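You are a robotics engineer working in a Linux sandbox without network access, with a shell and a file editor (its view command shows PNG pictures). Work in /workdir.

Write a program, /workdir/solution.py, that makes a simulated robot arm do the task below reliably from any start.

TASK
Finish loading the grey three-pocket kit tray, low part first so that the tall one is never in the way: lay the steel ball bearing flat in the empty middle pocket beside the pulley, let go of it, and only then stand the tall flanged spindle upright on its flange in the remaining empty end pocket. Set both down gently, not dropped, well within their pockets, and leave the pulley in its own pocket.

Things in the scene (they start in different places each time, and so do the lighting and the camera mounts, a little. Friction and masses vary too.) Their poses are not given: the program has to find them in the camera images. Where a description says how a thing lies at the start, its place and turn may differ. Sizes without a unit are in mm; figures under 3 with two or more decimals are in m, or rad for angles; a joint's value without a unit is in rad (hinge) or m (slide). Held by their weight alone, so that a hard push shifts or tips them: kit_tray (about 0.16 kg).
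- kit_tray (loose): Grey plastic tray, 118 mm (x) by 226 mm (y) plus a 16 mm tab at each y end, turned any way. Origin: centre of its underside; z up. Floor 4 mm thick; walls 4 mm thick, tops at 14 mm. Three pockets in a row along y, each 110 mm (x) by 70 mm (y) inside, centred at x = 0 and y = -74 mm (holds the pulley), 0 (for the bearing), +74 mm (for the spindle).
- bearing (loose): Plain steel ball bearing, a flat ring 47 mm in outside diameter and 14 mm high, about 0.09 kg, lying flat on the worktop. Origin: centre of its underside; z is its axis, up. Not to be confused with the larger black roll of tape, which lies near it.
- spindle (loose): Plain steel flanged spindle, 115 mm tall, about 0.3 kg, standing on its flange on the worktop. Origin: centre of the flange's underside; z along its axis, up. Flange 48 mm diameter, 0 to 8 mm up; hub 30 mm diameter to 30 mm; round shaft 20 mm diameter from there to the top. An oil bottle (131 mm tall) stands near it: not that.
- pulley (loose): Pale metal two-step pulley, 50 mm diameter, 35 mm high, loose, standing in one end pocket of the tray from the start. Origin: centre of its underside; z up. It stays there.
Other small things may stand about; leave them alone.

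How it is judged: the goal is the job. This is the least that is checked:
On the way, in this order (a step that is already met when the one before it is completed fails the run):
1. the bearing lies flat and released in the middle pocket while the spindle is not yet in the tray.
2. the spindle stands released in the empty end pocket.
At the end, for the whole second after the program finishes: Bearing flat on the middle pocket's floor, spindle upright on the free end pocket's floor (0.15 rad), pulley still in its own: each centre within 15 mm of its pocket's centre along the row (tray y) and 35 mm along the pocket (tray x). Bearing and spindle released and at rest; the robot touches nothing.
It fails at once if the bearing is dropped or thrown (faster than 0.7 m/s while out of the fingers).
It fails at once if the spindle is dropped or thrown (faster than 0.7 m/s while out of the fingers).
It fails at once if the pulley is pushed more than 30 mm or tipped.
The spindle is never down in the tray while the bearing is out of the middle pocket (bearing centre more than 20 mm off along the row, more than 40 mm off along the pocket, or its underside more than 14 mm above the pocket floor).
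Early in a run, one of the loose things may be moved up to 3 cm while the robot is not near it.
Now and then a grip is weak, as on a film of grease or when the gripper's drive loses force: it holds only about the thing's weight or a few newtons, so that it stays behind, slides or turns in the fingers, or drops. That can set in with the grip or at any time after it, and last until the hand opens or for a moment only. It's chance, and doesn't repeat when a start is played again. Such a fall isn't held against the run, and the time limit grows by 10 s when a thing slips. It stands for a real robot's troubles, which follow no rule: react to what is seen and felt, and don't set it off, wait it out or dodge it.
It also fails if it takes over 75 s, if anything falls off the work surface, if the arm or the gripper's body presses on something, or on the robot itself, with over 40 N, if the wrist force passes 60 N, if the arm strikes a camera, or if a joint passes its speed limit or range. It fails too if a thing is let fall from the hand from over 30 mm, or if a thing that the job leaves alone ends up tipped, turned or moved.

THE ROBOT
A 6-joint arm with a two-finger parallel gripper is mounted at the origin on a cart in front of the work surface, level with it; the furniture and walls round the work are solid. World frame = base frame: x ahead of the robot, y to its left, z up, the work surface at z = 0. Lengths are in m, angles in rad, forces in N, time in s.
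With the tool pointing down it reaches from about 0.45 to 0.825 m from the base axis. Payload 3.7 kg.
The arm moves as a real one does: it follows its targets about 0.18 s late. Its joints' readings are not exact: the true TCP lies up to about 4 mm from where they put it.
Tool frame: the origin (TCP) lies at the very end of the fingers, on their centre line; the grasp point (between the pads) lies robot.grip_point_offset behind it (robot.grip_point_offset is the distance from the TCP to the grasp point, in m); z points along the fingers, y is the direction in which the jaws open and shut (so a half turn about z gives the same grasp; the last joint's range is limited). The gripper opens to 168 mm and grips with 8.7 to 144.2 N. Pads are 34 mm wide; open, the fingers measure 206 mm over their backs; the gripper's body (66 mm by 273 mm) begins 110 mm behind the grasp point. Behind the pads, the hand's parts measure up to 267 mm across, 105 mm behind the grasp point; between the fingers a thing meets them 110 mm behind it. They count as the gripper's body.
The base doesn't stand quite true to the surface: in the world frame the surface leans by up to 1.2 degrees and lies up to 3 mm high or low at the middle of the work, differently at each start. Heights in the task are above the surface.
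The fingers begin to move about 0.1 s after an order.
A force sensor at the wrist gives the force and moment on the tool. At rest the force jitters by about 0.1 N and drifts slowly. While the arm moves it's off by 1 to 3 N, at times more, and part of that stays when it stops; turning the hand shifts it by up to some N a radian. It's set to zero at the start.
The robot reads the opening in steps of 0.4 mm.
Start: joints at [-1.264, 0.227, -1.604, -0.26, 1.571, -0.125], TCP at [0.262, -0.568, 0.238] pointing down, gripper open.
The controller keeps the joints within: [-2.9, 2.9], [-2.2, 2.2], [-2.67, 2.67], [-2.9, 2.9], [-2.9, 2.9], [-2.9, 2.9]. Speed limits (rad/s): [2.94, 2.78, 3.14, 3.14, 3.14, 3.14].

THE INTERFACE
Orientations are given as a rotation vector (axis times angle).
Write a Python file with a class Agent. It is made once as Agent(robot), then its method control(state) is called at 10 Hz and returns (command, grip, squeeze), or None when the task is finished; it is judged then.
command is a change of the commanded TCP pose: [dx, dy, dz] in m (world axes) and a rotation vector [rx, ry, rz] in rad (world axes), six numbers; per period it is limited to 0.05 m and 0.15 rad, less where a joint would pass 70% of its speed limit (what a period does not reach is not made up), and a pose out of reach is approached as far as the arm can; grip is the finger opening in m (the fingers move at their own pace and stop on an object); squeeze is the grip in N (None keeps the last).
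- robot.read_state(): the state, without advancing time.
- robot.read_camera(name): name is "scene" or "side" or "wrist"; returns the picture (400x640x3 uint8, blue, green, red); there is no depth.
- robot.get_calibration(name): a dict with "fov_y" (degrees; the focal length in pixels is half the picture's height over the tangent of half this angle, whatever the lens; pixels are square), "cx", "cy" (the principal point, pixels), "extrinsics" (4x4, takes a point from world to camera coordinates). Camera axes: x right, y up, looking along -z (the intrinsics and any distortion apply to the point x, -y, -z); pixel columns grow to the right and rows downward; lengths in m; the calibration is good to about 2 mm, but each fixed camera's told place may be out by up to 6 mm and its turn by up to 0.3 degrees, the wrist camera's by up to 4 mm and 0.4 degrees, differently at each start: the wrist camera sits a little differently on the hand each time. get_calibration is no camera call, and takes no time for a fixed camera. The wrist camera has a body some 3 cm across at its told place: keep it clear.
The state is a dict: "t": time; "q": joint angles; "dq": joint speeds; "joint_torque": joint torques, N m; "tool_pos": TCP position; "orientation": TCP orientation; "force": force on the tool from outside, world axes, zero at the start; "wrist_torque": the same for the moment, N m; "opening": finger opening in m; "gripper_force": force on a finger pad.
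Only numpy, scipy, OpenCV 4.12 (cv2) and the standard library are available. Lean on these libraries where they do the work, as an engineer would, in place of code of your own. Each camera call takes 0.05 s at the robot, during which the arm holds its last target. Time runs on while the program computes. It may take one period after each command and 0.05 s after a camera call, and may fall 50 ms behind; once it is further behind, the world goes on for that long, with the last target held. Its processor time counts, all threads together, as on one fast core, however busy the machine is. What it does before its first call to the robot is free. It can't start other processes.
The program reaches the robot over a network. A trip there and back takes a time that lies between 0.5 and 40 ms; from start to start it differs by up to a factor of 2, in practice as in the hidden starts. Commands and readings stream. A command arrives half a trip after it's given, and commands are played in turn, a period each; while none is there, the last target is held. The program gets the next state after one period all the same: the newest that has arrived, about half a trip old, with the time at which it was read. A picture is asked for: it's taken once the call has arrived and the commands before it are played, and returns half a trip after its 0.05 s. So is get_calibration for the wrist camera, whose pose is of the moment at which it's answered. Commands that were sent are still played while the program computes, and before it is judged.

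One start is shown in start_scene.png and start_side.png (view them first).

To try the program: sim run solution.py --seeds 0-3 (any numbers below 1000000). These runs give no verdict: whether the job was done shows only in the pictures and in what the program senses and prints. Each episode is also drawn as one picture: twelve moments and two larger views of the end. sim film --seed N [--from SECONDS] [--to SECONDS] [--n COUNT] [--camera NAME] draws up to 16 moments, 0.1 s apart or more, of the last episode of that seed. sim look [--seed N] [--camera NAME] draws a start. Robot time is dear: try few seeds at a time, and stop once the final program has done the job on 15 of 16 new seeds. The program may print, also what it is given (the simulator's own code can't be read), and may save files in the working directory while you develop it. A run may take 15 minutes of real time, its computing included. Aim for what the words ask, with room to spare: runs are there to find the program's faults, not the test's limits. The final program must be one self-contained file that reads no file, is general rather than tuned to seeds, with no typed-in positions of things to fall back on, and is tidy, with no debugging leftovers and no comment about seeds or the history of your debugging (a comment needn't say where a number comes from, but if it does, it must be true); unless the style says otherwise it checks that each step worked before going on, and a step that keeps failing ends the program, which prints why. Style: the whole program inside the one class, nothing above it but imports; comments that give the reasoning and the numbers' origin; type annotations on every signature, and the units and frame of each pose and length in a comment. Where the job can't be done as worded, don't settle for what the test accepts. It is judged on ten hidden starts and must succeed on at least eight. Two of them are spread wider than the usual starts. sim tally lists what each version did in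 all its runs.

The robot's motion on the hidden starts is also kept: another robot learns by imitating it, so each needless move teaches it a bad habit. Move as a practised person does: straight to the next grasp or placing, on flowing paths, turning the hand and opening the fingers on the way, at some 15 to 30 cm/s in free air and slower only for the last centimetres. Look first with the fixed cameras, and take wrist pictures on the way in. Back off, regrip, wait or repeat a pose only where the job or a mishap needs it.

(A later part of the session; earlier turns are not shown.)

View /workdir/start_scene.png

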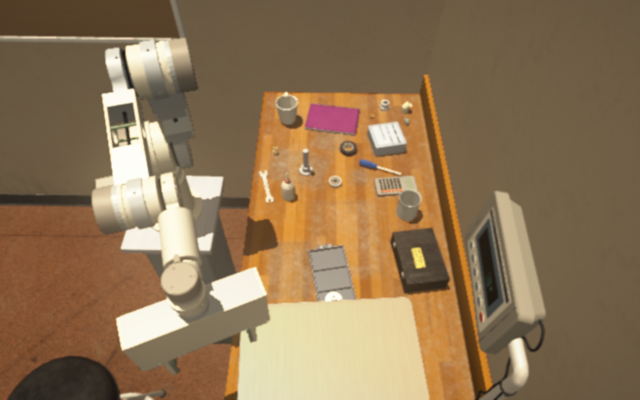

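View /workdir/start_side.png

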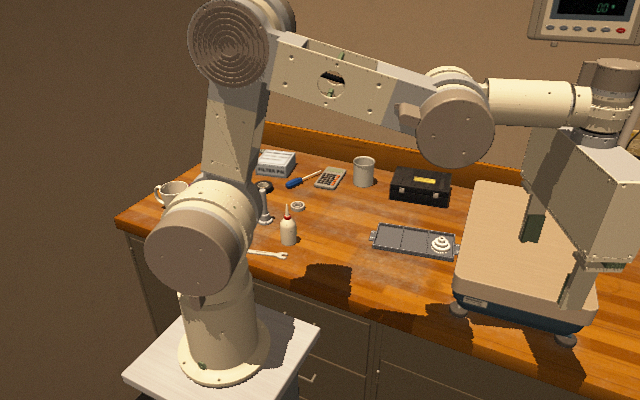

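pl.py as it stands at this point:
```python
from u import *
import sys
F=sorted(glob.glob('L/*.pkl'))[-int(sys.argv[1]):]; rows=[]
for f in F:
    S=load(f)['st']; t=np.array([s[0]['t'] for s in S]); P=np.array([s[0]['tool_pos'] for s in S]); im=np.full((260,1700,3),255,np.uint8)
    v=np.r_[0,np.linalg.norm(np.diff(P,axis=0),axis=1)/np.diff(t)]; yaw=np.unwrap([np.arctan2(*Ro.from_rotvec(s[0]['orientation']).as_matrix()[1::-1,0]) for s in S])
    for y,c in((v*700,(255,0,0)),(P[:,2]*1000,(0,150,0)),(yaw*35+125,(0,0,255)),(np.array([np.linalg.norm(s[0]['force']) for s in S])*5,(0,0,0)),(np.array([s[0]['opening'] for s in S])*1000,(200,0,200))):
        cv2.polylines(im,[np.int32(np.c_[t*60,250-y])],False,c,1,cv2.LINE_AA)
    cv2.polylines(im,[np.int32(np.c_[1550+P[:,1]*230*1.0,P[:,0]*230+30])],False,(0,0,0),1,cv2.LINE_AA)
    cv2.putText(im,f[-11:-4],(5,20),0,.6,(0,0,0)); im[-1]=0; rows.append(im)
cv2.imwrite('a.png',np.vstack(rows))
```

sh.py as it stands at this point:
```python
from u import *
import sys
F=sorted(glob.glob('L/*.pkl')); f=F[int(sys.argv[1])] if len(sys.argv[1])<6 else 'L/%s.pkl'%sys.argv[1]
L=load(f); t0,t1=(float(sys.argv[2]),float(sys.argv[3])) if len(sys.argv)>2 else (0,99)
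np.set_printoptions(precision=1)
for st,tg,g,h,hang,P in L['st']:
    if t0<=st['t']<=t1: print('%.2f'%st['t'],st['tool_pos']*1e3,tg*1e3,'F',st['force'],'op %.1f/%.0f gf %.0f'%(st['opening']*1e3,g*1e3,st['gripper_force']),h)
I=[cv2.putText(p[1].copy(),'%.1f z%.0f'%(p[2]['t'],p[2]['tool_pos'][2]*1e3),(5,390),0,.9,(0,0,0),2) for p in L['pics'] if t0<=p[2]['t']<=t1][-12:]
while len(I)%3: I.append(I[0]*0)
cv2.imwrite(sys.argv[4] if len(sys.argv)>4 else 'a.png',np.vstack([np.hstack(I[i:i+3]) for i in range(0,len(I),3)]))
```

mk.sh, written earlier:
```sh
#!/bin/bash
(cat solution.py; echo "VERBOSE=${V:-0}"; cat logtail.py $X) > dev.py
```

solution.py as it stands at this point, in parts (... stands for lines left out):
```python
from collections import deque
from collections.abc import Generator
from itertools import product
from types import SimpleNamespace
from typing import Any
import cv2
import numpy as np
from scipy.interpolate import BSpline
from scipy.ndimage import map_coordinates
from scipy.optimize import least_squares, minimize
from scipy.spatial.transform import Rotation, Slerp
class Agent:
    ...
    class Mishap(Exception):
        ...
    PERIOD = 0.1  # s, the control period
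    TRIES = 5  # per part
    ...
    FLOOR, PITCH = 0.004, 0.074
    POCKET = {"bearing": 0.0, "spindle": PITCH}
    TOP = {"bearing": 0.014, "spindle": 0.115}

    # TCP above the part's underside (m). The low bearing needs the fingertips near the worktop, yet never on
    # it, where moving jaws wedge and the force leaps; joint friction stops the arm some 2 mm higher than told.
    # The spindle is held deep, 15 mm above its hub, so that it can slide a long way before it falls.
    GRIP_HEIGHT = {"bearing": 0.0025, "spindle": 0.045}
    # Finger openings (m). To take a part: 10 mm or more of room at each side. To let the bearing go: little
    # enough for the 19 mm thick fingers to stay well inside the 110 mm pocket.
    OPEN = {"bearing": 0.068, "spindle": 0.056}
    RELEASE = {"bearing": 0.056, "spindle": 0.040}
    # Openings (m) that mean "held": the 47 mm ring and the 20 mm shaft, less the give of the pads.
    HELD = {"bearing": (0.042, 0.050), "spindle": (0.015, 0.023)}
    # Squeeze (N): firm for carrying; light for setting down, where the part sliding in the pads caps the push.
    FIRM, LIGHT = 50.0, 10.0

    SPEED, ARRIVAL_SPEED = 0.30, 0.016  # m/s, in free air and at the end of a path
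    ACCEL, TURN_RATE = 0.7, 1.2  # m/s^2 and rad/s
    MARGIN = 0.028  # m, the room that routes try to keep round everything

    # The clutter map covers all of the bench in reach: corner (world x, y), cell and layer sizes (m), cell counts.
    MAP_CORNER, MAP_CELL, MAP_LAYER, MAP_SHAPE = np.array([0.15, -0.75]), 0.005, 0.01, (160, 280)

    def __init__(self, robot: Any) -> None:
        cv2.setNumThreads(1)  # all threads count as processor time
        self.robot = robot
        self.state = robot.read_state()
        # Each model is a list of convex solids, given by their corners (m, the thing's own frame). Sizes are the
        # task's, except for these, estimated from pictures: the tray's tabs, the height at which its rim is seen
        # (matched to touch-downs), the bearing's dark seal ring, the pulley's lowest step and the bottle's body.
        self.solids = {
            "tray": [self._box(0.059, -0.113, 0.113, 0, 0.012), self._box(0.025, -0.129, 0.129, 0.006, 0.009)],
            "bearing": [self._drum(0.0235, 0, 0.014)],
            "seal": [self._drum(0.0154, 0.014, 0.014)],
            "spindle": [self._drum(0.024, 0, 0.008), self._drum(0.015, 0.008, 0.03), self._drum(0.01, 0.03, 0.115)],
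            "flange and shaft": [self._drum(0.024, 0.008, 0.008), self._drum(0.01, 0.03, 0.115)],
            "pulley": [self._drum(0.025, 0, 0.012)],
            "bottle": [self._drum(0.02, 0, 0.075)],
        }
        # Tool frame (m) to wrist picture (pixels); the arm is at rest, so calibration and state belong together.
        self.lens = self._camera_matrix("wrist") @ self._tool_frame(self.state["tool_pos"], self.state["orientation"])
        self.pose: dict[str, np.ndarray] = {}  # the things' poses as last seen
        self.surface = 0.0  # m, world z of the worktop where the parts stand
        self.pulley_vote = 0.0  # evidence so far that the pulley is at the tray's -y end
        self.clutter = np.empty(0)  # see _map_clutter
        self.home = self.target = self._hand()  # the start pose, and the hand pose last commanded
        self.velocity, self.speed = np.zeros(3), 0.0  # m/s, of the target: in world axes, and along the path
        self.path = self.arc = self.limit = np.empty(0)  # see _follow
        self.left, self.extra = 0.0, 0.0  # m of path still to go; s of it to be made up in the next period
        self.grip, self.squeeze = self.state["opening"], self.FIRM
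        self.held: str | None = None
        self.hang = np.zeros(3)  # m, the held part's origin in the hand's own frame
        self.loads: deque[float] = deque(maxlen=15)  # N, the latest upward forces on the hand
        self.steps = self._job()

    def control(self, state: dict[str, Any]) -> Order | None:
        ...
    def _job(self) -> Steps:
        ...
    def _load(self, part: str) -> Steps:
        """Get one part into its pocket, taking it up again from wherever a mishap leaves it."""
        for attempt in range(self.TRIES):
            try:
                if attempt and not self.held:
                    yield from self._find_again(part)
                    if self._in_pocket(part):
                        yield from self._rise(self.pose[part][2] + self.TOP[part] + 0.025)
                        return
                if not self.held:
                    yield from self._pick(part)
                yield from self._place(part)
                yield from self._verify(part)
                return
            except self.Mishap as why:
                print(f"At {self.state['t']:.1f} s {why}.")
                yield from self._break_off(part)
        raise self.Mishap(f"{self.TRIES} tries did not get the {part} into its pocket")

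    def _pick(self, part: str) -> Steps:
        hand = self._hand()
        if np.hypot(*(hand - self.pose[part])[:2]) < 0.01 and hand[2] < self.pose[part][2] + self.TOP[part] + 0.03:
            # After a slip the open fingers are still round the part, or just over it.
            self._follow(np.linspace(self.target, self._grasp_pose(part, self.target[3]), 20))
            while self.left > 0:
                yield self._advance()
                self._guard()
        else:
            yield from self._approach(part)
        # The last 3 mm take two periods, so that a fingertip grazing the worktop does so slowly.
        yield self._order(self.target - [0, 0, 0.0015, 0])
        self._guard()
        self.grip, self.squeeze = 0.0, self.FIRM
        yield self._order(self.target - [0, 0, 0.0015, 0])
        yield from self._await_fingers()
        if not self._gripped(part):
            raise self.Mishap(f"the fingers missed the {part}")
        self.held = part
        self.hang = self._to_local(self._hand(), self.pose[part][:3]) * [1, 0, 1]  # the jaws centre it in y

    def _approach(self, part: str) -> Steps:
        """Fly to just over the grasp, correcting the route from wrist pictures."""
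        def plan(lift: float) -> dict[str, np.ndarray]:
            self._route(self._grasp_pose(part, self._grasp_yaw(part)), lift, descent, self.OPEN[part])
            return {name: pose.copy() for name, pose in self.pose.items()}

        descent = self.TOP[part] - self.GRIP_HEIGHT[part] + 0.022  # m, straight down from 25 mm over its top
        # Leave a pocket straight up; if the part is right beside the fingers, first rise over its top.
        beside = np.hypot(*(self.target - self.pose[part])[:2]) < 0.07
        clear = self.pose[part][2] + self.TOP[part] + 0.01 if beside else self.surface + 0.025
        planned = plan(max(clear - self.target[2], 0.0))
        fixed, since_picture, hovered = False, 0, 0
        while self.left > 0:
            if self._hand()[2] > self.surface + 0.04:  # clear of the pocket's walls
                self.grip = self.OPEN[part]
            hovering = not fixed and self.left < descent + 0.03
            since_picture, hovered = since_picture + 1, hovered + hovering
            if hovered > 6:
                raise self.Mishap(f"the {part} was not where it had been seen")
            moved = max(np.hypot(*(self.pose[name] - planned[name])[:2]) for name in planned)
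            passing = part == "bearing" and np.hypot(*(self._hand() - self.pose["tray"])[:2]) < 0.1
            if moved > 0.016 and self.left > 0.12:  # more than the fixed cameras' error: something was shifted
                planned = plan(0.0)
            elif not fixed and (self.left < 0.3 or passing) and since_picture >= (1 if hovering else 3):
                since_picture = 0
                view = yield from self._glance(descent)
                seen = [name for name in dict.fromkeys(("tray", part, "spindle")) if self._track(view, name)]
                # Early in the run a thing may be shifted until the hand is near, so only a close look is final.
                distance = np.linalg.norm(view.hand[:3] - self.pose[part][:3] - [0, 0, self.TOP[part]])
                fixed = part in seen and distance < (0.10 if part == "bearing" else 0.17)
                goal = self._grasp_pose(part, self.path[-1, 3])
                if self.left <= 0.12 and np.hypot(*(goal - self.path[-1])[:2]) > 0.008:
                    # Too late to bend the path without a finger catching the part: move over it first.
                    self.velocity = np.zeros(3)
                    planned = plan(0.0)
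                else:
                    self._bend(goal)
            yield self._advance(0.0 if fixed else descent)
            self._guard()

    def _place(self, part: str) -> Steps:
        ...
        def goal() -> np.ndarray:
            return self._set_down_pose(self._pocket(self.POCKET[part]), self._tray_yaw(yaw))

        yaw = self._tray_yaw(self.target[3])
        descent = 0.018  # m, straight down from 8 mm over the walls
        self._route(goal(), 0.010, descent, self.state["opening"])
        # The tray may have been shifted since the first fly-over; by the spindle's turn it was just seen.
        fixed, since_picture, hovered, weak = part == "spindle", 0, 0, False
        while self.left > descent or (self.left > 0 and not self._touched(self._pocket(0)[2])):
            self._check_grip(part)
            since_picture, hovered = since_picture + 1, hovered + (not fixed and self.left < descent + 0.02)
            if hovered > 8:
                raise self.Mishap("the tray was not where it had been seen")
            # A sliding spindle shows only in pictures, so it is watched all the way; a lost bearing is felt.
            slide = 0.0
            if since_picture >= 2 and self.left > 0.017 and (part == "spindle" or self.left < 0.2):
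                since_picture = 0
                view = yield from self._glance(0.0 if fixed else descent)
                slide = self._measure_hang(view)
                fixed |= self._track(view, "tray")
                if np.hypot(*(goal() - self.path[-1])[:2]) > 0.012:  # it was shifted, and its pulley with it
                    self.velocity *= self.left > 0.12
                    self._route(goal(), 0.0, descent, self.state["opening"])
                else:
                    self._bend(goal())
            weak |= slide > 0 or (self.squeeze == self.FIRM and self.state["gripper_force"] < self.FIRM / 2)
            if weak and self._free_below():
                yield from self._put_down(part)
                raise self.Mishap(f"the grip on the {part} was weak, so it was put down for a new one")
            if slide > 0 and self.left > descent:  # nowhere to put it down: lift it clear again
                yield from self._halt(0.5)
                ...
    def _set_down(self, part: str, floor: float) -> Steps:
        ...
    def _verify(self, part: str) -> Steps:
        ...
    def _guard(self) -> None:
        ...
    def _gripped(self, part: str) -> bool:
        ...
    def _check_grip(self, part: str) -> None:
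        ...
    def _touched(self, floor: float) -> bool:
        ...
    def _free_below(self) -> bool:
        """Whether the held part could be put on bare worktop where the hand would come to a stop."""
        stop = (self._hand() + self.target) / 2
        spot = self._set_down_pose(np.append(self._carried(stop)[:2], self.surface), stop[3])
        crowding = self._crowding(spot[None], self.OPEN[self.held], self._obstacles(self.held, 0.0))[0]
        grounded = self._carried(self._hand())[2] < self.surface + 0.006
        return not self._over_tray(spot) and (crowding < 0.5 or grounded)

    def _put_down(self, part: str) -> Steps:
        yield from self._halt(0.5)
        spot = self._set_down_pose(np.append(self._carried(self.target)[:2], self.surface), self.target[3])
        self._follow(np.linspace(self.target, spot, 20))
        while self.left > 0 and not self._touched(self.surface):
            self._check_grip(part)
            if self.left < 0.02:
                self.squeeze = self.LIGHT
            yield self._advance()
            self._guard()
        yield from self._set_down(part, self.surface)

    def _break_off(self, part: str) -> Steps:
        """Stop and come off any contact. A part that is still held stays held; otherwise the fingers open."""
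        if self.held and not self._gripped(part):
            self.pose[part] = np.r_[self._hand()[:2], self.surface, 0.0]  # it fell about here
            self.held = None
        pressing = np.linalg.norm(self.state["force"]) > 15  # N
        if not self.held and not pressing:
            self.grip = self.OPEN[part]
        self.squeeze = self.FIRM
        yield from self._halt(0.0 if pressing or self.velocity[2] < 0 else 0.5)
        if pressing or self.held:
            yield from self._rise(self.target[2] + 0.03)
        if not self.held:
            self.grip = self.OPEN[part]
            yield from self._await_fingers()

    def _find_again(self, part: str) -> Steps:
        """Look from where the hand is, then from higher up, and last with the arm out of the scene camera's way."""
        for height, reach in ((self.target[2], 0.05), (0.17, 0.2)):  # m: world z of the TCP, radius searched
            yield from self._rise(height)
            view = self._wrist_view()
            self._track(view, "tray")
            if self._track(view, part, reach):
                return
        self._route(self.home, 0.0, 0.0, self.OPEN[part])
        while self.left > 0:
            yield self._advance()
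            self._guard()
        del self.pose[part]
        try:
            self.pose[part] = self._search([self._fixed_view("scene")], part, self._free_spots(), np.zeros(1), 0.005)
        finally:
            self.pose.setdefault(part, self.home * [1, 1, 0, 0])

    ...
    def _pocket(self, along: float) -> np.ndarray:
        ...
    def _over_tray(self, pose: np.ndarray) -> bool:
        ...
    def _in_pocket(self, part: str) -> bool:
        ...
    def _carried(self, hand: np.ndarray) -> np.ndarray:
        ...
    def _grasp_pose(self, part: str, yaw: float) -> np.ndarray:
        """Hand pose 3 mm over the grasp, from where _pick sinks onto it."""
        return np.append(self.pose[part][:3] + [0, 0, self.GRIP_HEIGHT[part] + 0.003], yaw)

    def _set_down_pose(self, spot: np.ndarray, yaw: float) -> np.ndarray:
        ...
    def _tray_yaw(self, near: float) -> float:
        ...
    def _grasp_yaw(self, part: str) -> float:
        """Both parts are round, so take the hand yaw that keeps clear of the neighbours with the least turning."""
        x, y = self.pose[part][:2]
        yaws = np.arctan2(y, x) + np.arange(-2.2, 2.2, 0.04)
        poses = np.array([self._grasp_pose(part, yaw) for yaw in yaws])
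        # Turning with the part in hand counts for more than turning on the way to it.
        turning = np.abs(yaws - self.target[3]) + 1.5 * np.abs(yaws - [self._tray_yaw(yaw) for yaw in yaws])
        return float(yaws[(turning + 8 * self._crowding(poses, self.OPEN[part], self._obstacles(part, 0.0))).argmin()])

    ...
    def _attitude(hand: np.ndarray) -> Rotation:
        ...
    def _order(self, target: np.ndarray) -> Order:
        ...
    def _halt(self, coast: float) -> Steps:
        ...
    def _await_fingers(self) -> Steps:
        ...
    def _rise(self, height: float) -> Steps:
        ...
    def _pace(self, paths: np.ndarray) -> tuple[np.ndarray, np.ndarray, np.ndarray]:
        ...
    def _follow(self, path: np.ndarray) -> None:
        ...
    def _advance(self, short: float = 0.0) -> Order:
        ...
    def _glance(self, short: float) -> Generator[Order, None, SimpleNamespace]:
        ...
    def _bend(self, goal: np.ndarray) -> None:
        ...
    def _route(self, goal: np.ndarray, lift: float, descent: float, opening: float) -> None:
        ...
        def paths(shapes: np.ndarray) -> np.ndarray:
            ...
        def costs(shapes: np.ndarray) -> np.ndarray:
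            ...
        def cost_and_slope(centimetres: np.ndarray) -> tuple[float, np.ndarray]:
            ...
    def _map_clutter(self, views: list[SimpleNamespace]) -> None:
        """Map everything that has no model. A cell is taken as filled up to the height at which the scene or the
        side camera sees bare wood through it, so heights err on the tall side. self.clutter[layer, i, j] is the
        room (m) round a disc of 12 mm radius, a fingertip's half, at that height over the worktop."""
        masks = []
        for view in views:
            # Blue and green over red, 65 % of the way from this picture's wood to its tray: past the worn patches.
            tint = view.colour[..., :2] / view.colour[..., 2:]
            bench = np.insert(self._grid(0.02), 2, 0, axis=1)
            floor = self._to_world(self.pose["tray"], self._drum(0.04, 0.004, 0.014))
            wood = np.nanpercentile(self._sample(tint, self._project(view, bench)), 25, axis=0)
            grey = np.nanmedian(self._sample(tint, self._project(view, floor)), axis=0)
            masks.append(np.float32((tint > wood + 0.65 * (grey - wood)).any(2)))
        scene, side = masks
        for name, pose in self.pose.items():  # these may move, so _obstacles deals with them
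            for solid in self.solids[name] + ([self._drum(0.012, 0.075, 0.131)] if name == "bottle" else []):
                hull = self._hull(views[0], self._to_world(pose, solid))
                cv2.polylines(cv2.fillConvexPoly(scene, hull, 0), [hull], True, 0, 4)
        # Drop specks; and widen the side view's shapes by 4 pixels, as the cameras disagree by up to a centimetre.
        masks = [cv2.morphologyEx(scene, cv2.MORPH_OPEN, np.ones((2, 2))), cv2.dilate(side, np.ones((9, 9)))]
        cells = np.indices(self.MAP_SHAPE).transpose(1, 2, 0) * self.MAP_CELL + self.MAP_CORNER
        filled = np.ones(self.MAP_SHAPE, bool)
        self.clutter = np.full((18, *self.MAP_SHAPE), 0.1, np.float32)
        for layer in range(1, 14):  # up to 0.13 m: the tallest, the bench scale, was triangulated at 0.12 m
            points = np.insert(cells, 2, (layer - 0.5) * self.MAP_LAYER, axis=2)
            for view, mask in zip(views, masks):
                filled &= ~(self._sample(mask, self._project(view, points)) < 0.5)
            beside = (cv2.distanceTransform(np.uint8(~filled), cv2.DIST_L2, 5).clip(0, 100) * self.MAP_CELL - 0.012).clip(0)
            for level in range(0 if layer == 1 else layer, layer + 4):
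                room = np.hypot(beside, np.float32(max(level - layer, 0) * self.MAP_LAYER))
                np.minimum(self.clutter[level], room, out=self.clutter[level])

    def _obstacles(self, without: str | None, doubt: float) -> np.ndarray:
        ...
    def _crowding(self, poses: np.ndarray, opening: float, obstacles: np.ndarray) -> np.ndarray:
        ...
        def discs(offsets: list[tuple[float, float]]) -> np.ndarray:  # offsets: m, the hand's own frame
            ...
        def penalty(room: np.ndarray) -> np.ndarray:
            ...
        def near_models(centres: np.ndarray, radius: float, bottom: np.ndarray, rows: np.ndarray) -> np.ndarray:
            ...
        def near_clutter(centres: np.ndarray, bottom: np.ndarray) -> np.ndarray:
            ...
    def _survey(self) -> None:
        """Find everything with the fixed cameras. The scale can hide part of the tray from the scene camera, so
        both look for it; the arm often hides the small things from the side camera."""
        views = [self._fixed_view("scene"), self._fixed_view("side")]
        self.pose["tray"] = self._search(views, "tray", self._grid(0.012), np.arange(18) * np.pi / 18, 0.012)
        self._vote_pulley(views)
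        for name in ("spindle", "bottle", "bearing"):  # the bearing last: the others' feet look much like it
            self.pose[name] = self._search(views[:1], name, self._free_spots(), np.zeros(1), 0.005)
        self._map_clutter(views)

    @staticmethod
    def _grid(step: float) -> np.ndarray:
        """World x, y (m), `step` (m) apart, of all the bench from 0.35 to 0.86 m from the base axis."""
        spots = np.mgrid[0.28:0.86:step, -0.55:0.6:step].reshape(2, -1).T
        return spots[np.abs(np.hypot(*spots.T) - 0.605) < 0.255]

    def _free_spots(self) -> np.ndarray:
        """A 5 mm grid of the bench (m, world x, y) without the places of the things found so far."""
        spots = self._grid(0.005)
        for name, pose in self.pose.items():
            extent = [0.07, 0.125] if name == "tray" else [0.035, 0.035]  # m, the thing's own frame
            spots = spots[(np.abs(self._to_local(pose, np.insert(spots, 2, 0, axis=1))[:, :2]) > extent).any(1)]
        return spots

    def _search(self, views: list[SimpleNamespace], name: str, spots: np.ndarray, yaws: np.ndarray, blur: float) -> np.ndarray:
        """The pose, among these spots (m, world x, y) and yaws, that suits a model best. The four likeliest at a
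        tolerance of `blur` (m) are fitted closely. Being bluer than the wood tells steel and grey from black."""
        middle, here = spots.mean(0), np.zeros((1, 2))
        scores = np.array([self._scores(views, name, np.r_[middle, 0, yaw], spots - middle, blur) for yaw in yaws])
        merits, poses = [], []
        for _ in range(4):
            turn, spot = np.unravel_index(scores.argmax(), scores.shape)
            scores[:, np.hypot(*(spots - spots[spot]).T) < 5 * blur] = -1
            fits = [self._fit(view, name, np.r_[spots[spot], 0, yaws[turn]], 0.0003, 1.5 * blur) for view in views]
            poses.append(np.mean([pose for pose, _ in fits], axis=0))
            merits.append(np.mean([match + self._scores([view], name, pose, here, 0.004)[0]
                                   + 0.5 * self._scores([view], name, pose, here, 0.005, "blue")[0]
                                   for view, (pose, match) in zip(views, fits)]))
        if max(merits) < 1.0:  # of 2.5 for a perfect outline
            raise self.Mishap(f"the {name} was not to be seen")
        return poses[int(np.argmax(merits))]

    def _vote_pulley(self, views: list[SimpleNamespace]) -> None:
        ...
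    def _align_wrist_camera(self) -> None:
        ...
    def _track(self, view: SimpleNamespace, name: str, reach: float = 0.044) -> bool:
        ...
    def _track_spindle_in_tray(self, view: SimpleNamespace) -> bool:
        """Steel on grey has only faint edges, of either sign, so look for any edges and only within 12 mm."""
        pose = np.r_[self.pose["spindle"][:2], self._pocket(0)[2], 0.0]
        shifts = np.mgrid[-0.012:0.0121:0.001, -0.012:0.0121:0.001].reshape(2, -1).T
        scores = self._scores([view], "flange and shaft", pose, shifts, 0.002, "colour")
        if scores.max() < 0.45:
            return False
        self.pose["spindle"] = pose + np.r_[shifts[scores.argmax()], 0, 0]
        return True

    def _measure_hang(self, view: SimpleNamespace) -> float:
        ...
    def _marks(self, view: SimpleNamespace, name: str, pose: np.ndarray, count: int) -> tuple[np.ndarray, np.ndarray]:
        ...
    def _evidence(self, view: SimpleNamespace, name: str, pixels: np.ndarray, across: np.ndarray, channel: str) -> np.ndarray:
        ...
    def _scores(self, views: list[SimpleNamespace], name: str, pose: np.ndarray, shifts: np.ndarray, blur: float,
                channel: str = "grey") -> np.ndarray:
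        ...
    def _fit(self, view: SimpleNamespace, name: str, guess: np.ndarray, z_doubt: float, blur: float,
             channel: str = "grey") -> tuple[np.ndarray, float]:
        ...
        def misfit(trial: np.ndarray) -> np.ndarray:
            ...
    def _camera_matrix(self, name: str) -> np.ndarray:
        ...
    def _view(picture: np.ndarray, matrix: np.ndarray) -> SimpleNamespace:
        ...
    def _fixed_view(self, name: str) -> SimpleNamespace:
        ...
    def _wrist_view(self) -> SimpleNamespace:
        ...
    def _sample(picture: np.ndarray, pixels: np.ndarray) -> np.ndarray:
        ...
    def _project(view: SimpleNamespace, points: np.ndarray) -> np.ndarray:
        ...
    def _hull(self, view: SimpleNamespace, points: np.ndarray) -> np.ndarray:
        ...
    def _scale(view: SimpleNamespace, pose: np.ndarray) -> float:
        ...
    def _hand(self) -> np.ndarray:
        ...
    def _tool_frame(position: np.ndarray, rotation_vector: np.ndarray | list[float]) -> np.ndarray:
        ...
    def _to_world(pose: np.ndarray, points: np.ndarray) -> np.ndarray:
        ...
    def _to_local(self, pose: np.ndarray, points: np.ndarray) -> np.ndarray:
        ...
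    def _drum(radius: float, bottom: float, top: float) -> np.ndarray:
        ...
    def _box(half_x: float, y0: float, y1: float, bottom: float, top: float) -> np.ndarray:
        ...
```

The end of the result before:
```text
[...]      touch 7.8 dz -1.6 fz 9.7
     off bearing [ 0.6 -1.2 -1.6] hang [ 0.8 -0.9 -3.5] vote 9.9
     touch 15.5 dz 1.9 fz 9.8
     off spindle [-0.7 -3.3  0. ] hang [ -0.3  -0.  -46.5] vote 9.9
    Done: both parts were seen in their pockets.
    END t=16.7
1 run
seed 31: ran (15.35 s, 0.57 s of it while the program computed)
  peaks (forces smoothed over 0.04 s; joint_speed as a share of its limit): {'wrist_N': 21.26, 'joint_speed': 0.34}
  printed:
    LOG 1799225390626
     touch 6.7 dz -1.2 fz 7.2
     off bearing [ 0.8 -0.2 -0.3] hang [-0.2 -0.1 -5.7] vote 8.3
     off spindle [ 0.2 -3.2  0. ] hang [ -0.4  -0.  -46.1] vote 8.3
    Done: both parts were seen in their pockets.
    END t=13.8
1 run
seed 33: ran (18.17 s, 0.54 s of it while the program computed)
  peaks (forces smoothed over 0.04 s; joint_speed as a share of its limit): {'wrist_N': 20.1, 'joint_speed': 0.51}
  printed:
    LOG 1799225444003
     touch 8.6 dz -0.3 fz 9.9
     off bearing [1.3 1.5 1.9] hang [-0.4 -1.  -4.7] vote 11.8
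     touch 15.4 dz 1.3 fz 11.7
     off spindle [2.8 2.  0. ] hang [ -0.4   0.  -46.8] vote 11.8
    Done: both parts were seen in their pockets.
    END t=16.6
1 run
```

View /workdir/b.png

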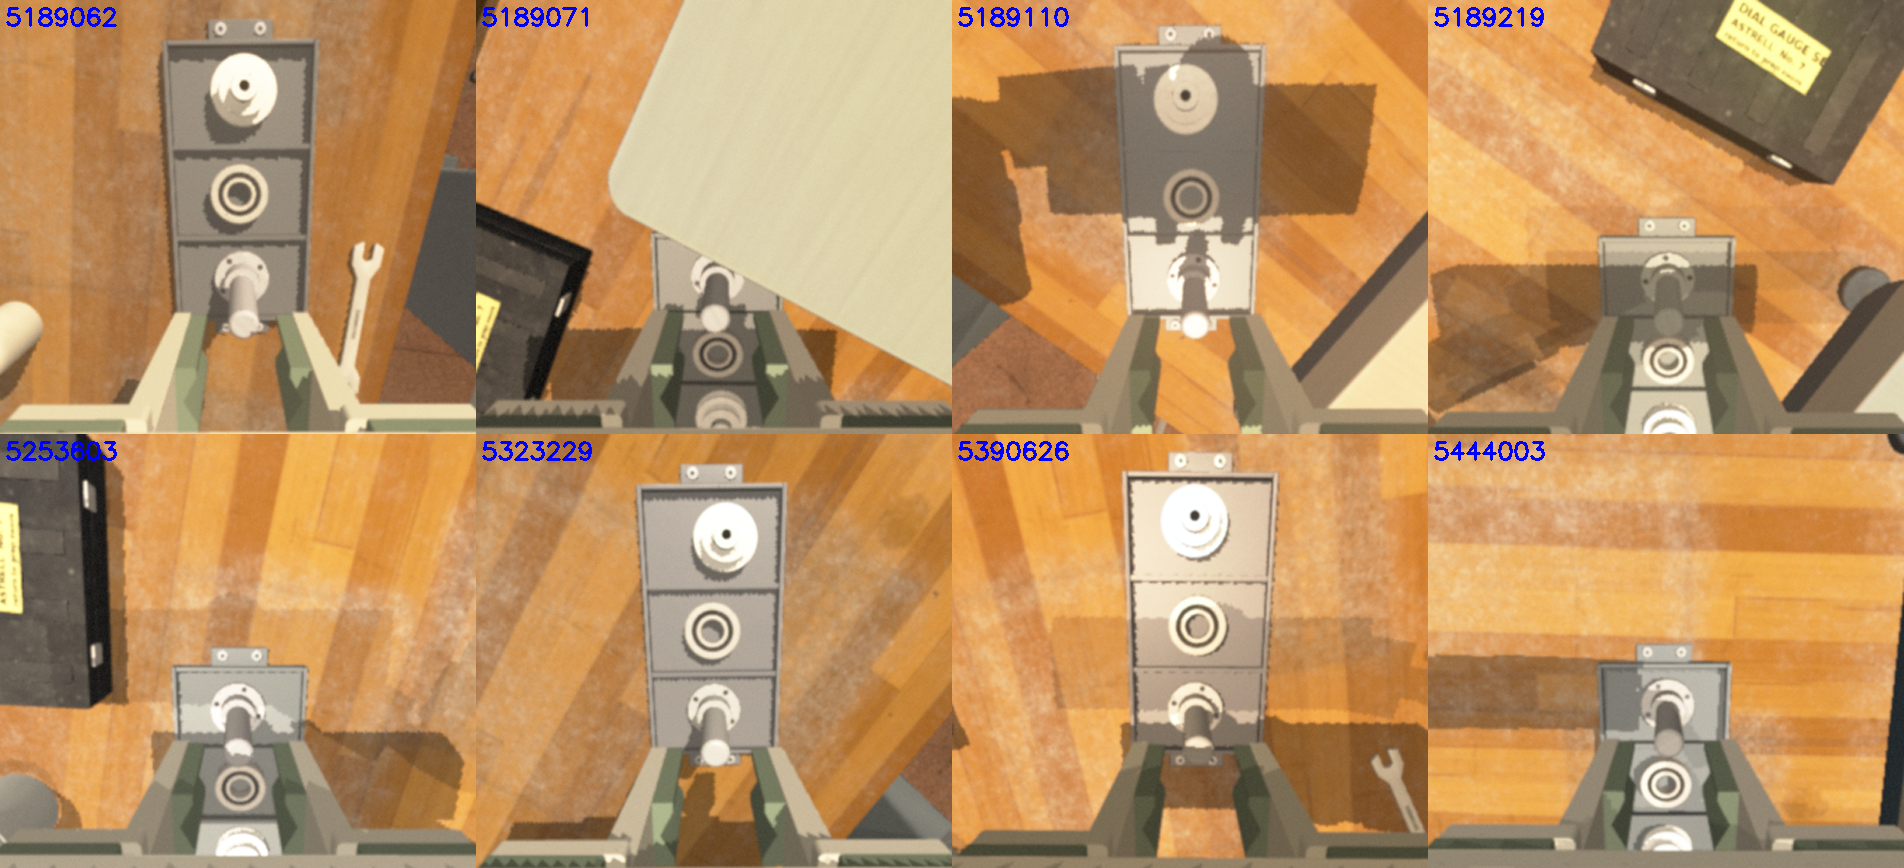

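```bash
cd /workdir; python3 - <<'E'
s=open('solution.py').read()
def rep(a,b):
    global s
    assert s.count(a)==1,a
    s=s.replace(a,b)
rep('''        self._guard()
        self.grip, self.squeeze = 0.0, self.FIRM
        yield self._order(self.target - [0, 0, 0.0015, 0])
''','''        self._guard()
        if part == "bearing":  # near and slow, this look gives the best height
            self._track(self._wrist_view(), part, 0.008)
        self.grip, self.squeeze = 0.0, self.FIRM
        yield self._order(self._grasp_pose(part, self.target[3]) - [0, 0, 0.003, 0])
''')
rep('''        del self.pose[part]
        try:
            self.pose[part] = self._search([self._fixed_view("scene")], part, self._free_spots(), np.zeros(1), 0.005)
        finally:
            self.pose.setdefault(part, self.home * [1, 1, 0, 0])
''','''        self.pose[part] = self._search([self._fixed_view("scene")], part, self._free_spots(part), np.zeros(1), 0.005)
''')
rep("self._free_spots(), np","self._free_spots(name), np")
rep('''    def _free_spots(self) -> np.ndarray:
        """A 5 mm grid of the bench (m, world x, y) without the places of the things found so far."""''','''    def _free_spots(self, sought: str) -> np.ndarray:
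        """A 5 mm grid of the bench (m, world x, y) without the places of the other things found so far."""''')
rep('''        for name, pose in self.pose.items():
            extent = [0.07, 0.125] if name == "tray" else [0.035, 0.035]  # m, the thing's own frame
            spots = spots[(np.abs(self._to_local(pose, np''','''        for name in self.pose.keys() - {sought}:
            extent = [0.07, 0.125] if name == "tray" else [0.035, 0.035]  # m, the thing's own frame
            spots = spots[(np.abs(self._to_local(self.pose[name], np''')
open('solution.py','w').write(s)
E
cat >> logtail.py <<'E'
    def _scores(s,views,name,*a):
        r=super()._scores(views,name,*a)
        if name=='flange and shaft': print(' in-tray score %.2f'%r.max())
        return r
E
cat > injA.py <<'E'
# fake weak drive on both parts in mid-carry
Log=Agent
class Agent(Log):
    n={'bearing':0,'spindle':0}
    def control(s,st):
        if s.held:
            s.n[s.held]+=1
            if s.n[s.held] in(7,8): st=dict(st,gripper_force=4.0)
        return super().control(st)
E
cat > injB.py <<'E'
# bearing let slip low while moving; spindle slides (stays behind) during the lift
Log=Agent
class Agent(Log):
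    n={'bearing':0,'spindle':0}; drop=0
    def control(s,st):
        h=s.held
        if h: s.n[h]+=1
        loose=h=='spindle' and s.n[h]<=9
        if h=='bearing' and s.n[h]>=3 and s.drop<4:
            s.drop+=1
            st=dict(st,opening=0.045 if s.drop<4 else 0.02,gripper_force=50.)
        if loose or (h=='spindle' and s.n[h]<=12): st=dict(st,opening=0.0191,gripper_force=50.)
        o=super().control(st)
        if o and s.held=='bearing' and 0<s.drop<4: o=(o[0],0.055,o[2])
        if o and s.held=='spindle' and s.n['spindle']<=9: o=(o[0],0.0215,o[2])
        return o
E
cat > injC.py <<'E'
# bearing first set down across a divider; wrist search then forced to fail once for the spindle
Log=Agent
class Agent(Log):
    first=True; blind=0
    def _place(s,part):
        if part=='bearing' and s.first:
            s.first=False; s.POCKET={'bearing':0.024,'spindle':.074}
            try: yield from super()._place(part)
            finally: s.POCKET={'bearing':0.,'spindle':.074}
        else: yield from super()._place(part)
    def _track(s,view,name,*a):
        if name=='spindle' and s._over_tray(s.pose['bearing']) and s._in_b() and s.blind<2:
            if a: s.blind+=1
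            return False
        return super()._track(view,name,*a)
    def _in_b(s): return Base._in_pocket(s,'bearing')
E
X=injA.py ./mk.sh; cp dev.py devA.py; X=injB.py ./mk.sh; cp dev.py devB.py; X=injC.py ./mk.sh; cp dev.py devC.py
sim run devA.py --seeds 7 > A.txt & sleep 2; sim run devB.py --seeds 8 > B.txt & sleep 2; sim run devC.py --seeds 9 > C.txt; wait; cat A.txt B.txt C.txt; python3 pl.py 3
```

View /workdir/a.png

```text
seed 7: ran (22.77 s, 0.61 s of it while the program computed)
  peaks (forces smoothed over 0.04 s; joint_speed as a share of its limit): {'wrist_N': 18.71, 'joint_speed': 0.25}
  printed:
    LOG 1799225572195
     touch 6.8 dz -2.0 fz 11.8
    At 7.2 s the grip on the bearing was weak, so it was put down for a new one.
     off bearing [-336.9 -111.1    4.3] hang [ 0.2 -0.  -4.1] vote 11.0
     touch 10.6 dz 0.1 fz 7.9
     off bearing [ 0.8  1.  -0.6] hang [-0.  -0.4 -3.4] vote 11.0
     touch 16.5 dz -2.8 fz 12.0
    At 16.8 s the grip on the spindle was weak, so it was put down for a new one.
     off spindle [-281.2   -1.1    3.9] hang [ -0.5   0.  -46.3] vote 11.0
     touch 20.1 dz 0.8 fz 9.8
     in-tray score 0.87
     off spindle [1.2 3.3 0. ] hang [ -0.1   0.  -45.6] vote 11.0
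    Done: both parts were seen in their pockets.
    END t=21.3
seed 7 drawn, picture: /workdir/pics/film_63_7.png
1 run
seed 8: ran (22.14 s, 0.71 s of it while the program computed)
  peaks (forces smoothed over 0.04 s; joint_speed as a share of its limit): {'wrist_N': 20.1, 'joint_speed': 0.31}
  printed:
    LOG 1799225574024
    At 5.8 s the bearing slipped out of the fingers.
     off bearing [411.1 -76.6  -5.7] hang [ 0.5  0.  -4.1] vote 11.4
     off bearing [-1.4 -1.2  0.6] hang [-0.3 -0.1 -4.4] vote 11.4
     touch 15.5 dz -1.5 fz 12.1
    At 15.8 s the grip on the spindle was weak, so it was put down for a new one.
     off spindle [234.7 -77.4  -5.2] hang [ -0.4   0.  -76.7] vote 11.4
     in-tray score 0.62
     off spindle [-4.4 -2.1  0. ] hang [ -0.2   0.  -46.4] vote 11.4
    Done: both parts were seen in their pockets.
    END t=20.6
seed 8 drawn, picture: /workdir/pics/film_64_8.png
1 run
seed 9: ran (33.5 s, 0.97 s of it while the program computed)
  peaks (forces smoothed over 0.04 s; joint_speed as a share of its limit): {'wrist_N': 43.06, 'joint_speed': 0.45}
  printed:
    LOG 1799225575993
     off bearing [-3.3 15.5 14.7] hang [ 0.2 -0.1 -4.6] vote 10.8
    At 7.2 s the bearing was not seen sitting in its pocket.
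     off bearing [-3.2 15.4 15.2] hang [ 0.2 -0.1 -4.6] vote 10.8
    At 8.5 s the fingers missed the bearing.
     off bearing [26.7  8.8  1. ] hang [ 0.2 -0.1 -4.6] vote 10.8
    At 17.4 s the spindle was not seen sitting in its pocket.
     off spindle [143.8  21.5  -3.6] hang [ -0.2   0.  -46.3] vote 10.8
    At 24.6 s the spindle was not where it had been seen.
     off spindle [ 26.  -67.   -3.8] hang [ -0.2   0.  -46.3] vote 10.8
     in-tray score 0.86
    At 28.3 s the fingers missed the spindle.
     in-tray score 0.62
     off spindle [ 27.4 -60.5   0. ] hang [ -0.2   0.  -46.3] vote 10.8
    At 29.9 s the fingers missed the spindle.
     in-tray score 0.55
     off spindle [ 33.5 -60.6   0. ] hang [ -0.2   0.  -46.3] vote 10.8
    At 31.4 s the fingers missed the spindle.
    Stopped: 5 tries did not get the spindle into its pocket.
    END t=32.0
seed 9 drawn, picture: /workdir/pics/film_65_9.png
1 run
```

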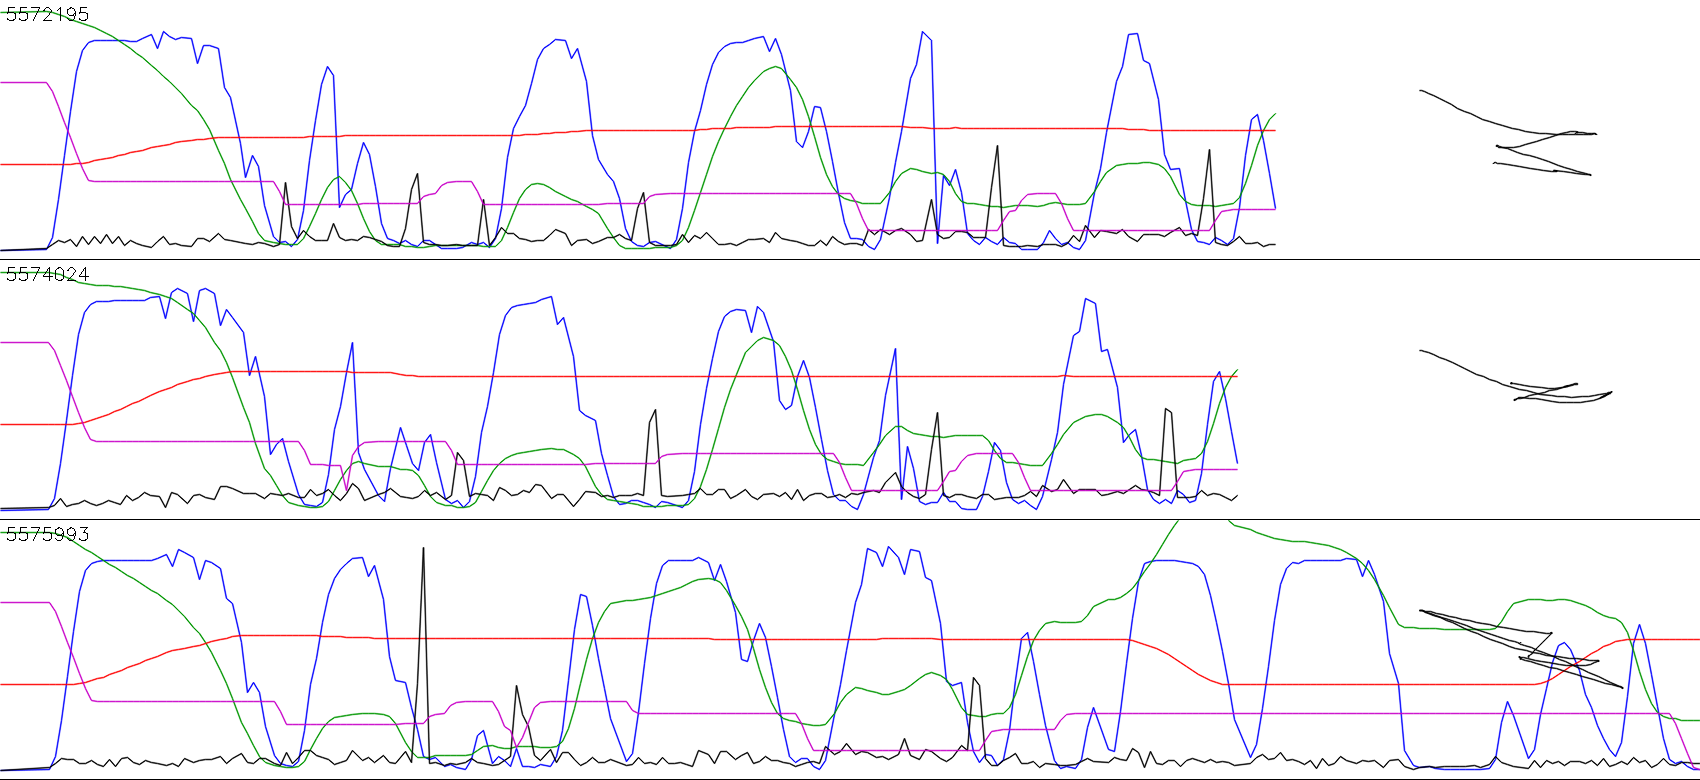

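```bash
cd /workdir; python3 - <<'E'
s=open('solution.py').read()
def rep(a,b,n=1):
    global s
    assert s.count(a)==n,(a,s.count(a))
    s=s.replace(a,b)
rep('''        if np.hypot(*(hand - self.pose[part])[:2]) < 0.01 and hand[2] < self.pose[part][2] + self.TOP[part] + 0.03:
            # After a slip the open fingers are still round the part, or just over it.
            self._follow(np.linspace(self.target, self._grasp_pose(part, self.target[3]), 20))
''','''        grasp = self._grasp_pose(part, self.target[3])
        if (np.hypot(*(hand - grasp)[:2]) < 0.01 and hand[2] < self.pose[part][2] + self.TOP[part] + 0.03
                and self._crowding(grasp[None], self._opening(part), self._obstacles(part, 0.0))[0] < 1):
            # After a slip the open fingers are still round the part, or just over it.
            self._follow(np.linspace(self.target, grasp, 20))
''')
rep("lift, descent, self.OPEN[part])","lift, descent, self._opening(part))")
rep('''            if self._hand()[2] > self.surface + 0.04:  # clear of the pocket's walls
                self.grip = self.OPEN[part]
''','''            self.grip = self._opening(part)
''')
rep("self._crowding(poses, self.OPEN[part], self._obstacles(part, 0.0))","self._crowding(poses, self._opening(part), self._obstacles(part, 0.0))")
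rep('''        if not self.held and not pressing:
            self.grip = self.OPEN[part]
''','''        if not self.held and not pressing:
            self.grip = self._opening(part)
''')
rep('''        if not self.held:
            self.grip = self.OPEN[part]
''','''        if not self.held:
            self.grip = self._opening(part)
''')
rep('''        return np.append(self.pose[part][:3] + [0, 0, self.GRIP_HEIGHT[part] + 0.003], yaw)
''','''        x, y, z, _ = self.pose[part]
        if self._over_tray(self.pose[part]):  # propped on a wall, a ring is tilted and seems higher than it is
            z = np.clip(z - self._pocket(0)[2], 0.0, 0.002) + self._pocket(0)[2]
        return np.array([x, y, z + self.GRIP_HEIGHT[part] + 0.003, yaw])

    def _opening(self, part: str) -> float:
        """The finger opening (m) for taking a part where it is now."""
        return (self.RELEASE if self._over_tray(self.pose[part]) else self.OPEN)[part]
''')
rep("To let the bearing go: little\n    # enough","In the tray: little\n    # enough")
rep("stop = (self._hand() + self.target) / 2","stop = self._hand() + self.COAST * (self.target - self._hand())")
rep("self._halt(0.5)","self._halt(self.COAST)",2)
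rep("< 0 else 0.5)","< 0 else self.COAST)")
rep("    MARGIN = 0.028","    COAST = 0.75  # of its lag that the hand runs on when stopped early: a harder stop would shake a weak grip\n    MARGIN = 0.028")
rep('''        self._route(self.home, 0.0, 0.0, self.OPEN[part])
        while self.left > 0:
            yield self._advance()
            self._guard()
        self.pose[part] = self._search([self._fixed_view("scene")], part, self._free_spots(part), np.zeros(1), 0.005)
''','''        if np.linalg.norm(self.target - self.home) > 0.01:
            self._route(self.home, 0.0, 0.0, self.grip)
            while self.left > 0:
                yield self._advance()
                self._guard()
        # It may have toppled or rolled away, so only a match better than any of the clutter's (1.9) will do.
        self.pose[part] = self._search([self._fixed_view("scene")], part, self._free_spots(part), np.zeros(1), 0.005, 1.95)
''')
rep('''    def _search(self, views: list[SimpleNamespace], name: str, spots: np.ndarray, yaws: np.ndarray, blur: float) -> np.ndarray:
''','''    def _search(self, views: list[SimpleNamespace], name: str, spots: np.ndarray, yaws: np.ndarray, blur: float,
                least: float = 1.0) -> np.ndarray:
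''')
rep("if max(merits) < 1.0:  # of 2.5 for a perfect outline","if max(merits) < least:  # a perfect outline earns 2.5")
rep('''        if scores.max() < 0.45:
            return False
        self.pose["spindle"] = pose + np.r_[shifts[scores.argmax()], 0, 0]
''','''        pose[:2] += shifts[scores.argmax()]
        # The bearing and the pulley are as wide as the flange, and the spindle cannot be where they are.
        taken = np.array([self.pose["bearing"][:2], self._pocket(-self.PITCH)[:2]])
        if scores.max() < 0.45 or np.hypot(*(taken - pose[:2]).T).min() < 0.035:
            return False
        self.pose["spindle"] = pose
''')
open('solution.py','w').write(s)
s=open('injC.py').read()
s=s[:s.index("    def _track")]+'''    def _track(s,view,name,*a):
        if name=='spindle' and not s.first and s.blind<2:
            if a: s.blind+=1
            return False
        return super()._track(view,name,*a)
'''
open('injC.py','w').write(s.replace('0.024','0.030'))
E
X=injC.py ./mk.sh; sim run dev.py --seeds 9; python3 sh.py -1 6.5 13 a.png >/dev/null
```

View /workdir/a.png

```text
seed 9: ran (31.82 s, 0.95 s of it while the program computed)
  peaks (forces smoothed over 0.04 s; joint_speed as a share of its limit): {'wrist_N': 55.04, 'joint_speed': 0.27}
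  printed:
    LOG 1799225732080
     touch 6.9 dz 6.3 fz 18.2
     off bearing [-3.  16.1 15.3] hang [ 0.2 -0.2 -4.6] vote 10.8
    At 7.2 s the bearing was not seen sitting in its pocket.
     off bearing [-3.1 15.9 14.9] hang [ 0.2 -0.2 -4.6] vote 10.8
    At 10.8 s the hand met something.
     off bearing [-1.1 -0.6  1.4] hang [-5.  -0.3  0.7] vote 10.8
    At 16.9 s the spindle was not where it had been seen.
     off spindle [ 417.6 -261.1   -3.6] hang [-5.  -0.3  0.7] vote 10.8
     in-tray score 0.86
     off spindle [-4.4  0.6  0. ] hang [ -0.2   0.  -46.5] vote 10.8
    Done: both parts were seen in their pockets.
    END t=30.3
seed 9 drawn, picture: /workdir/pics/film_66_9.png
1 run
```

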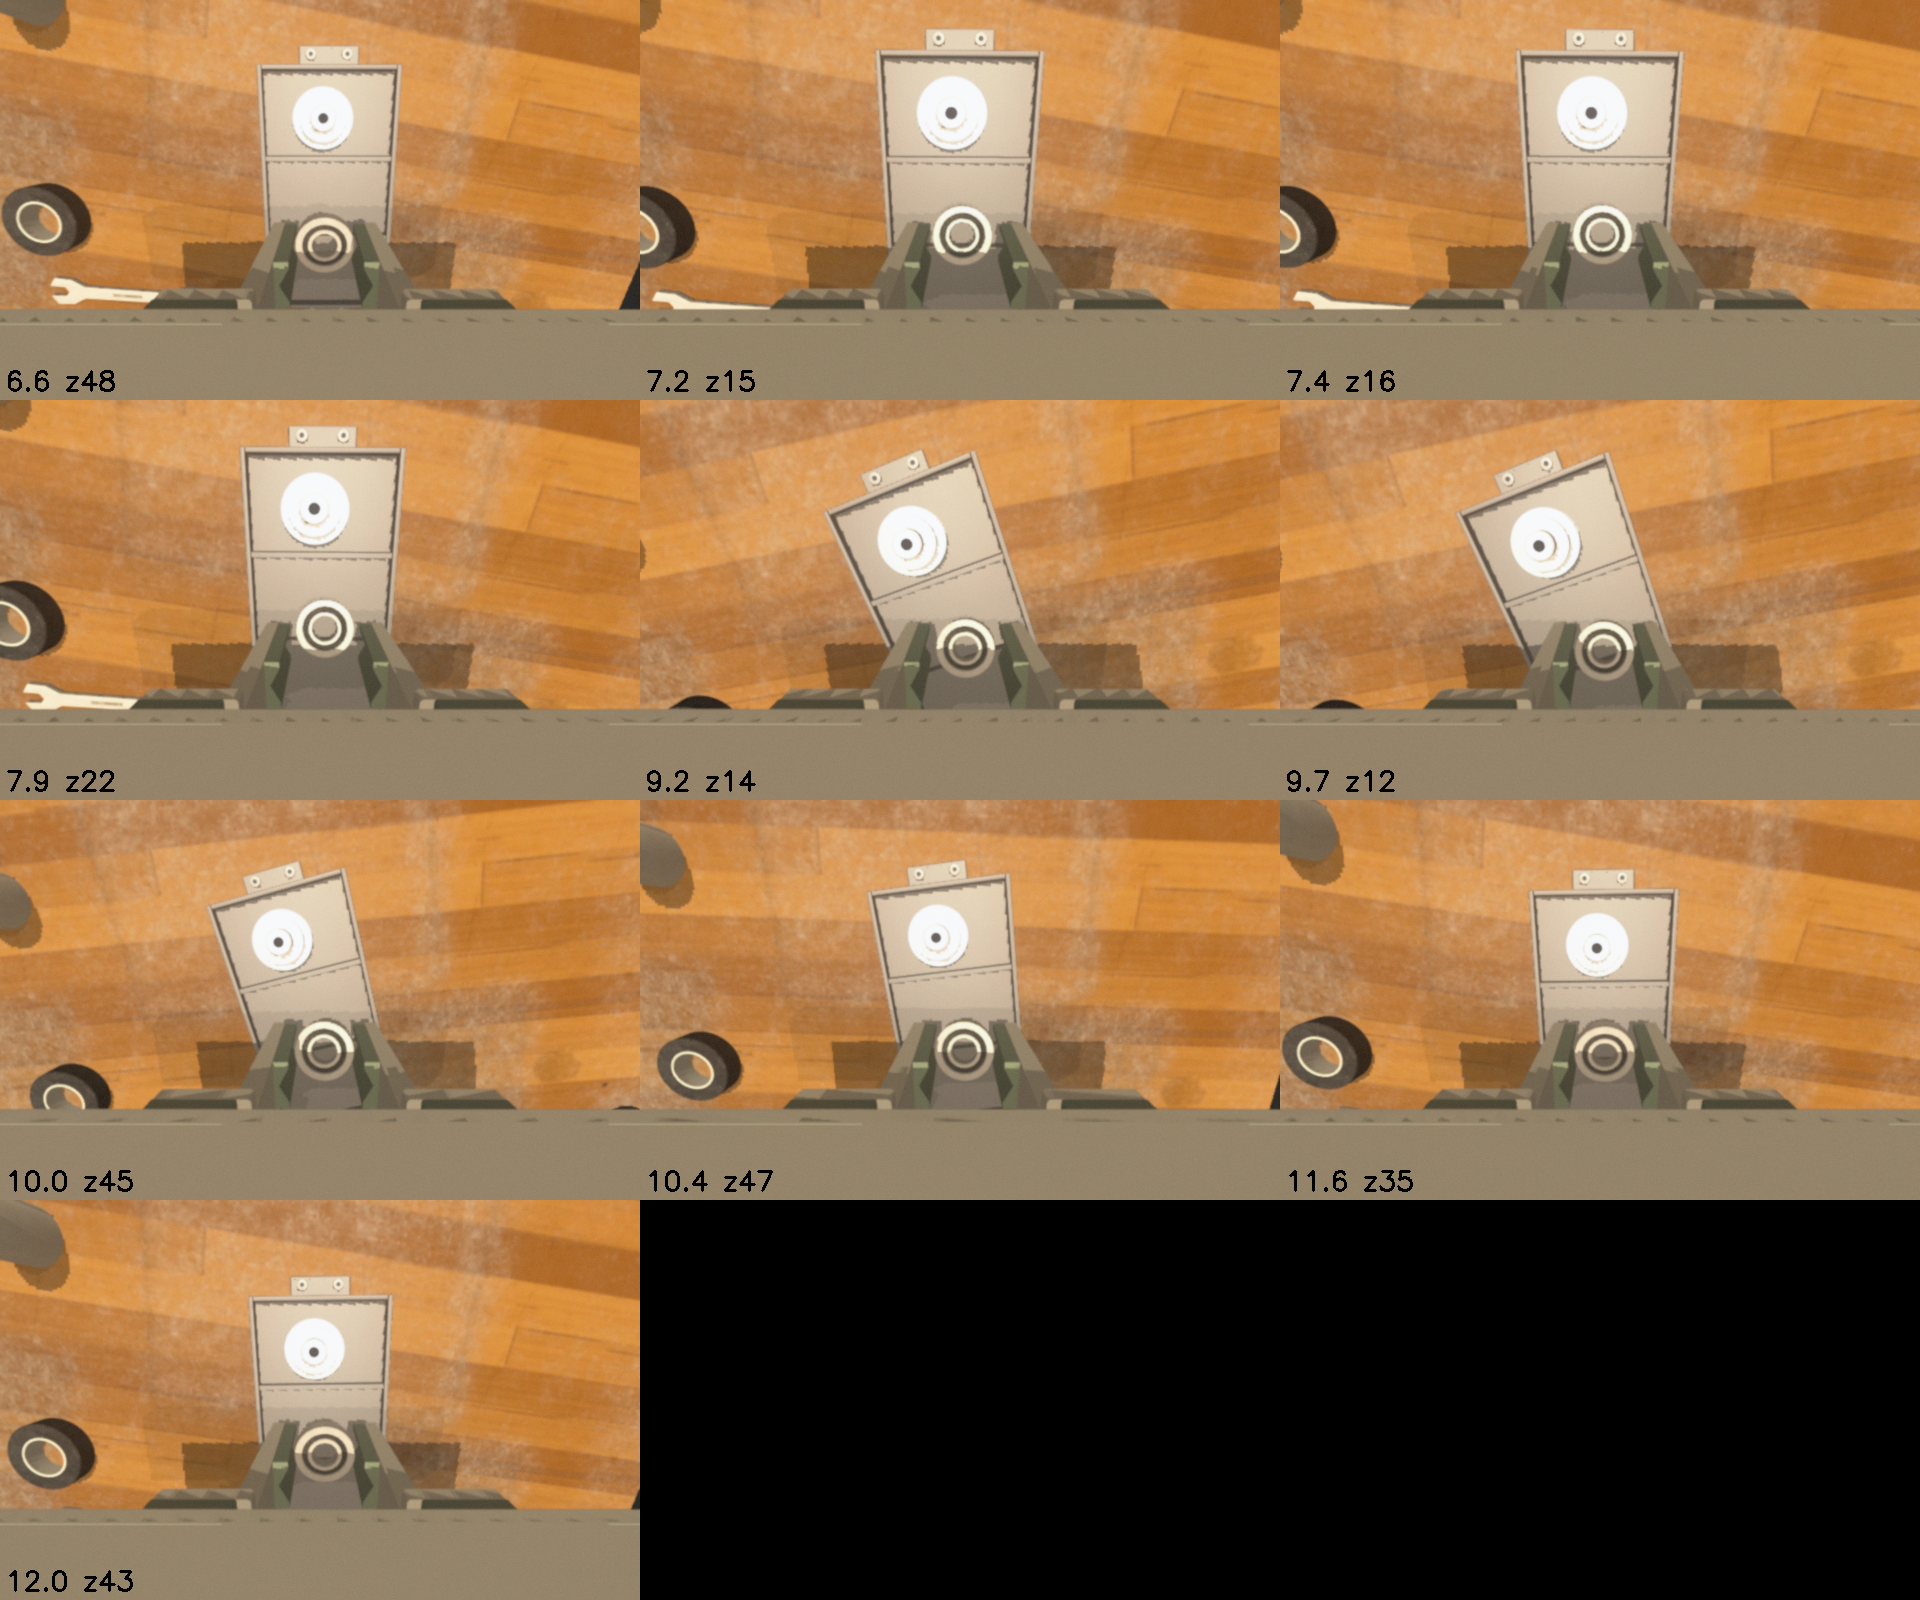

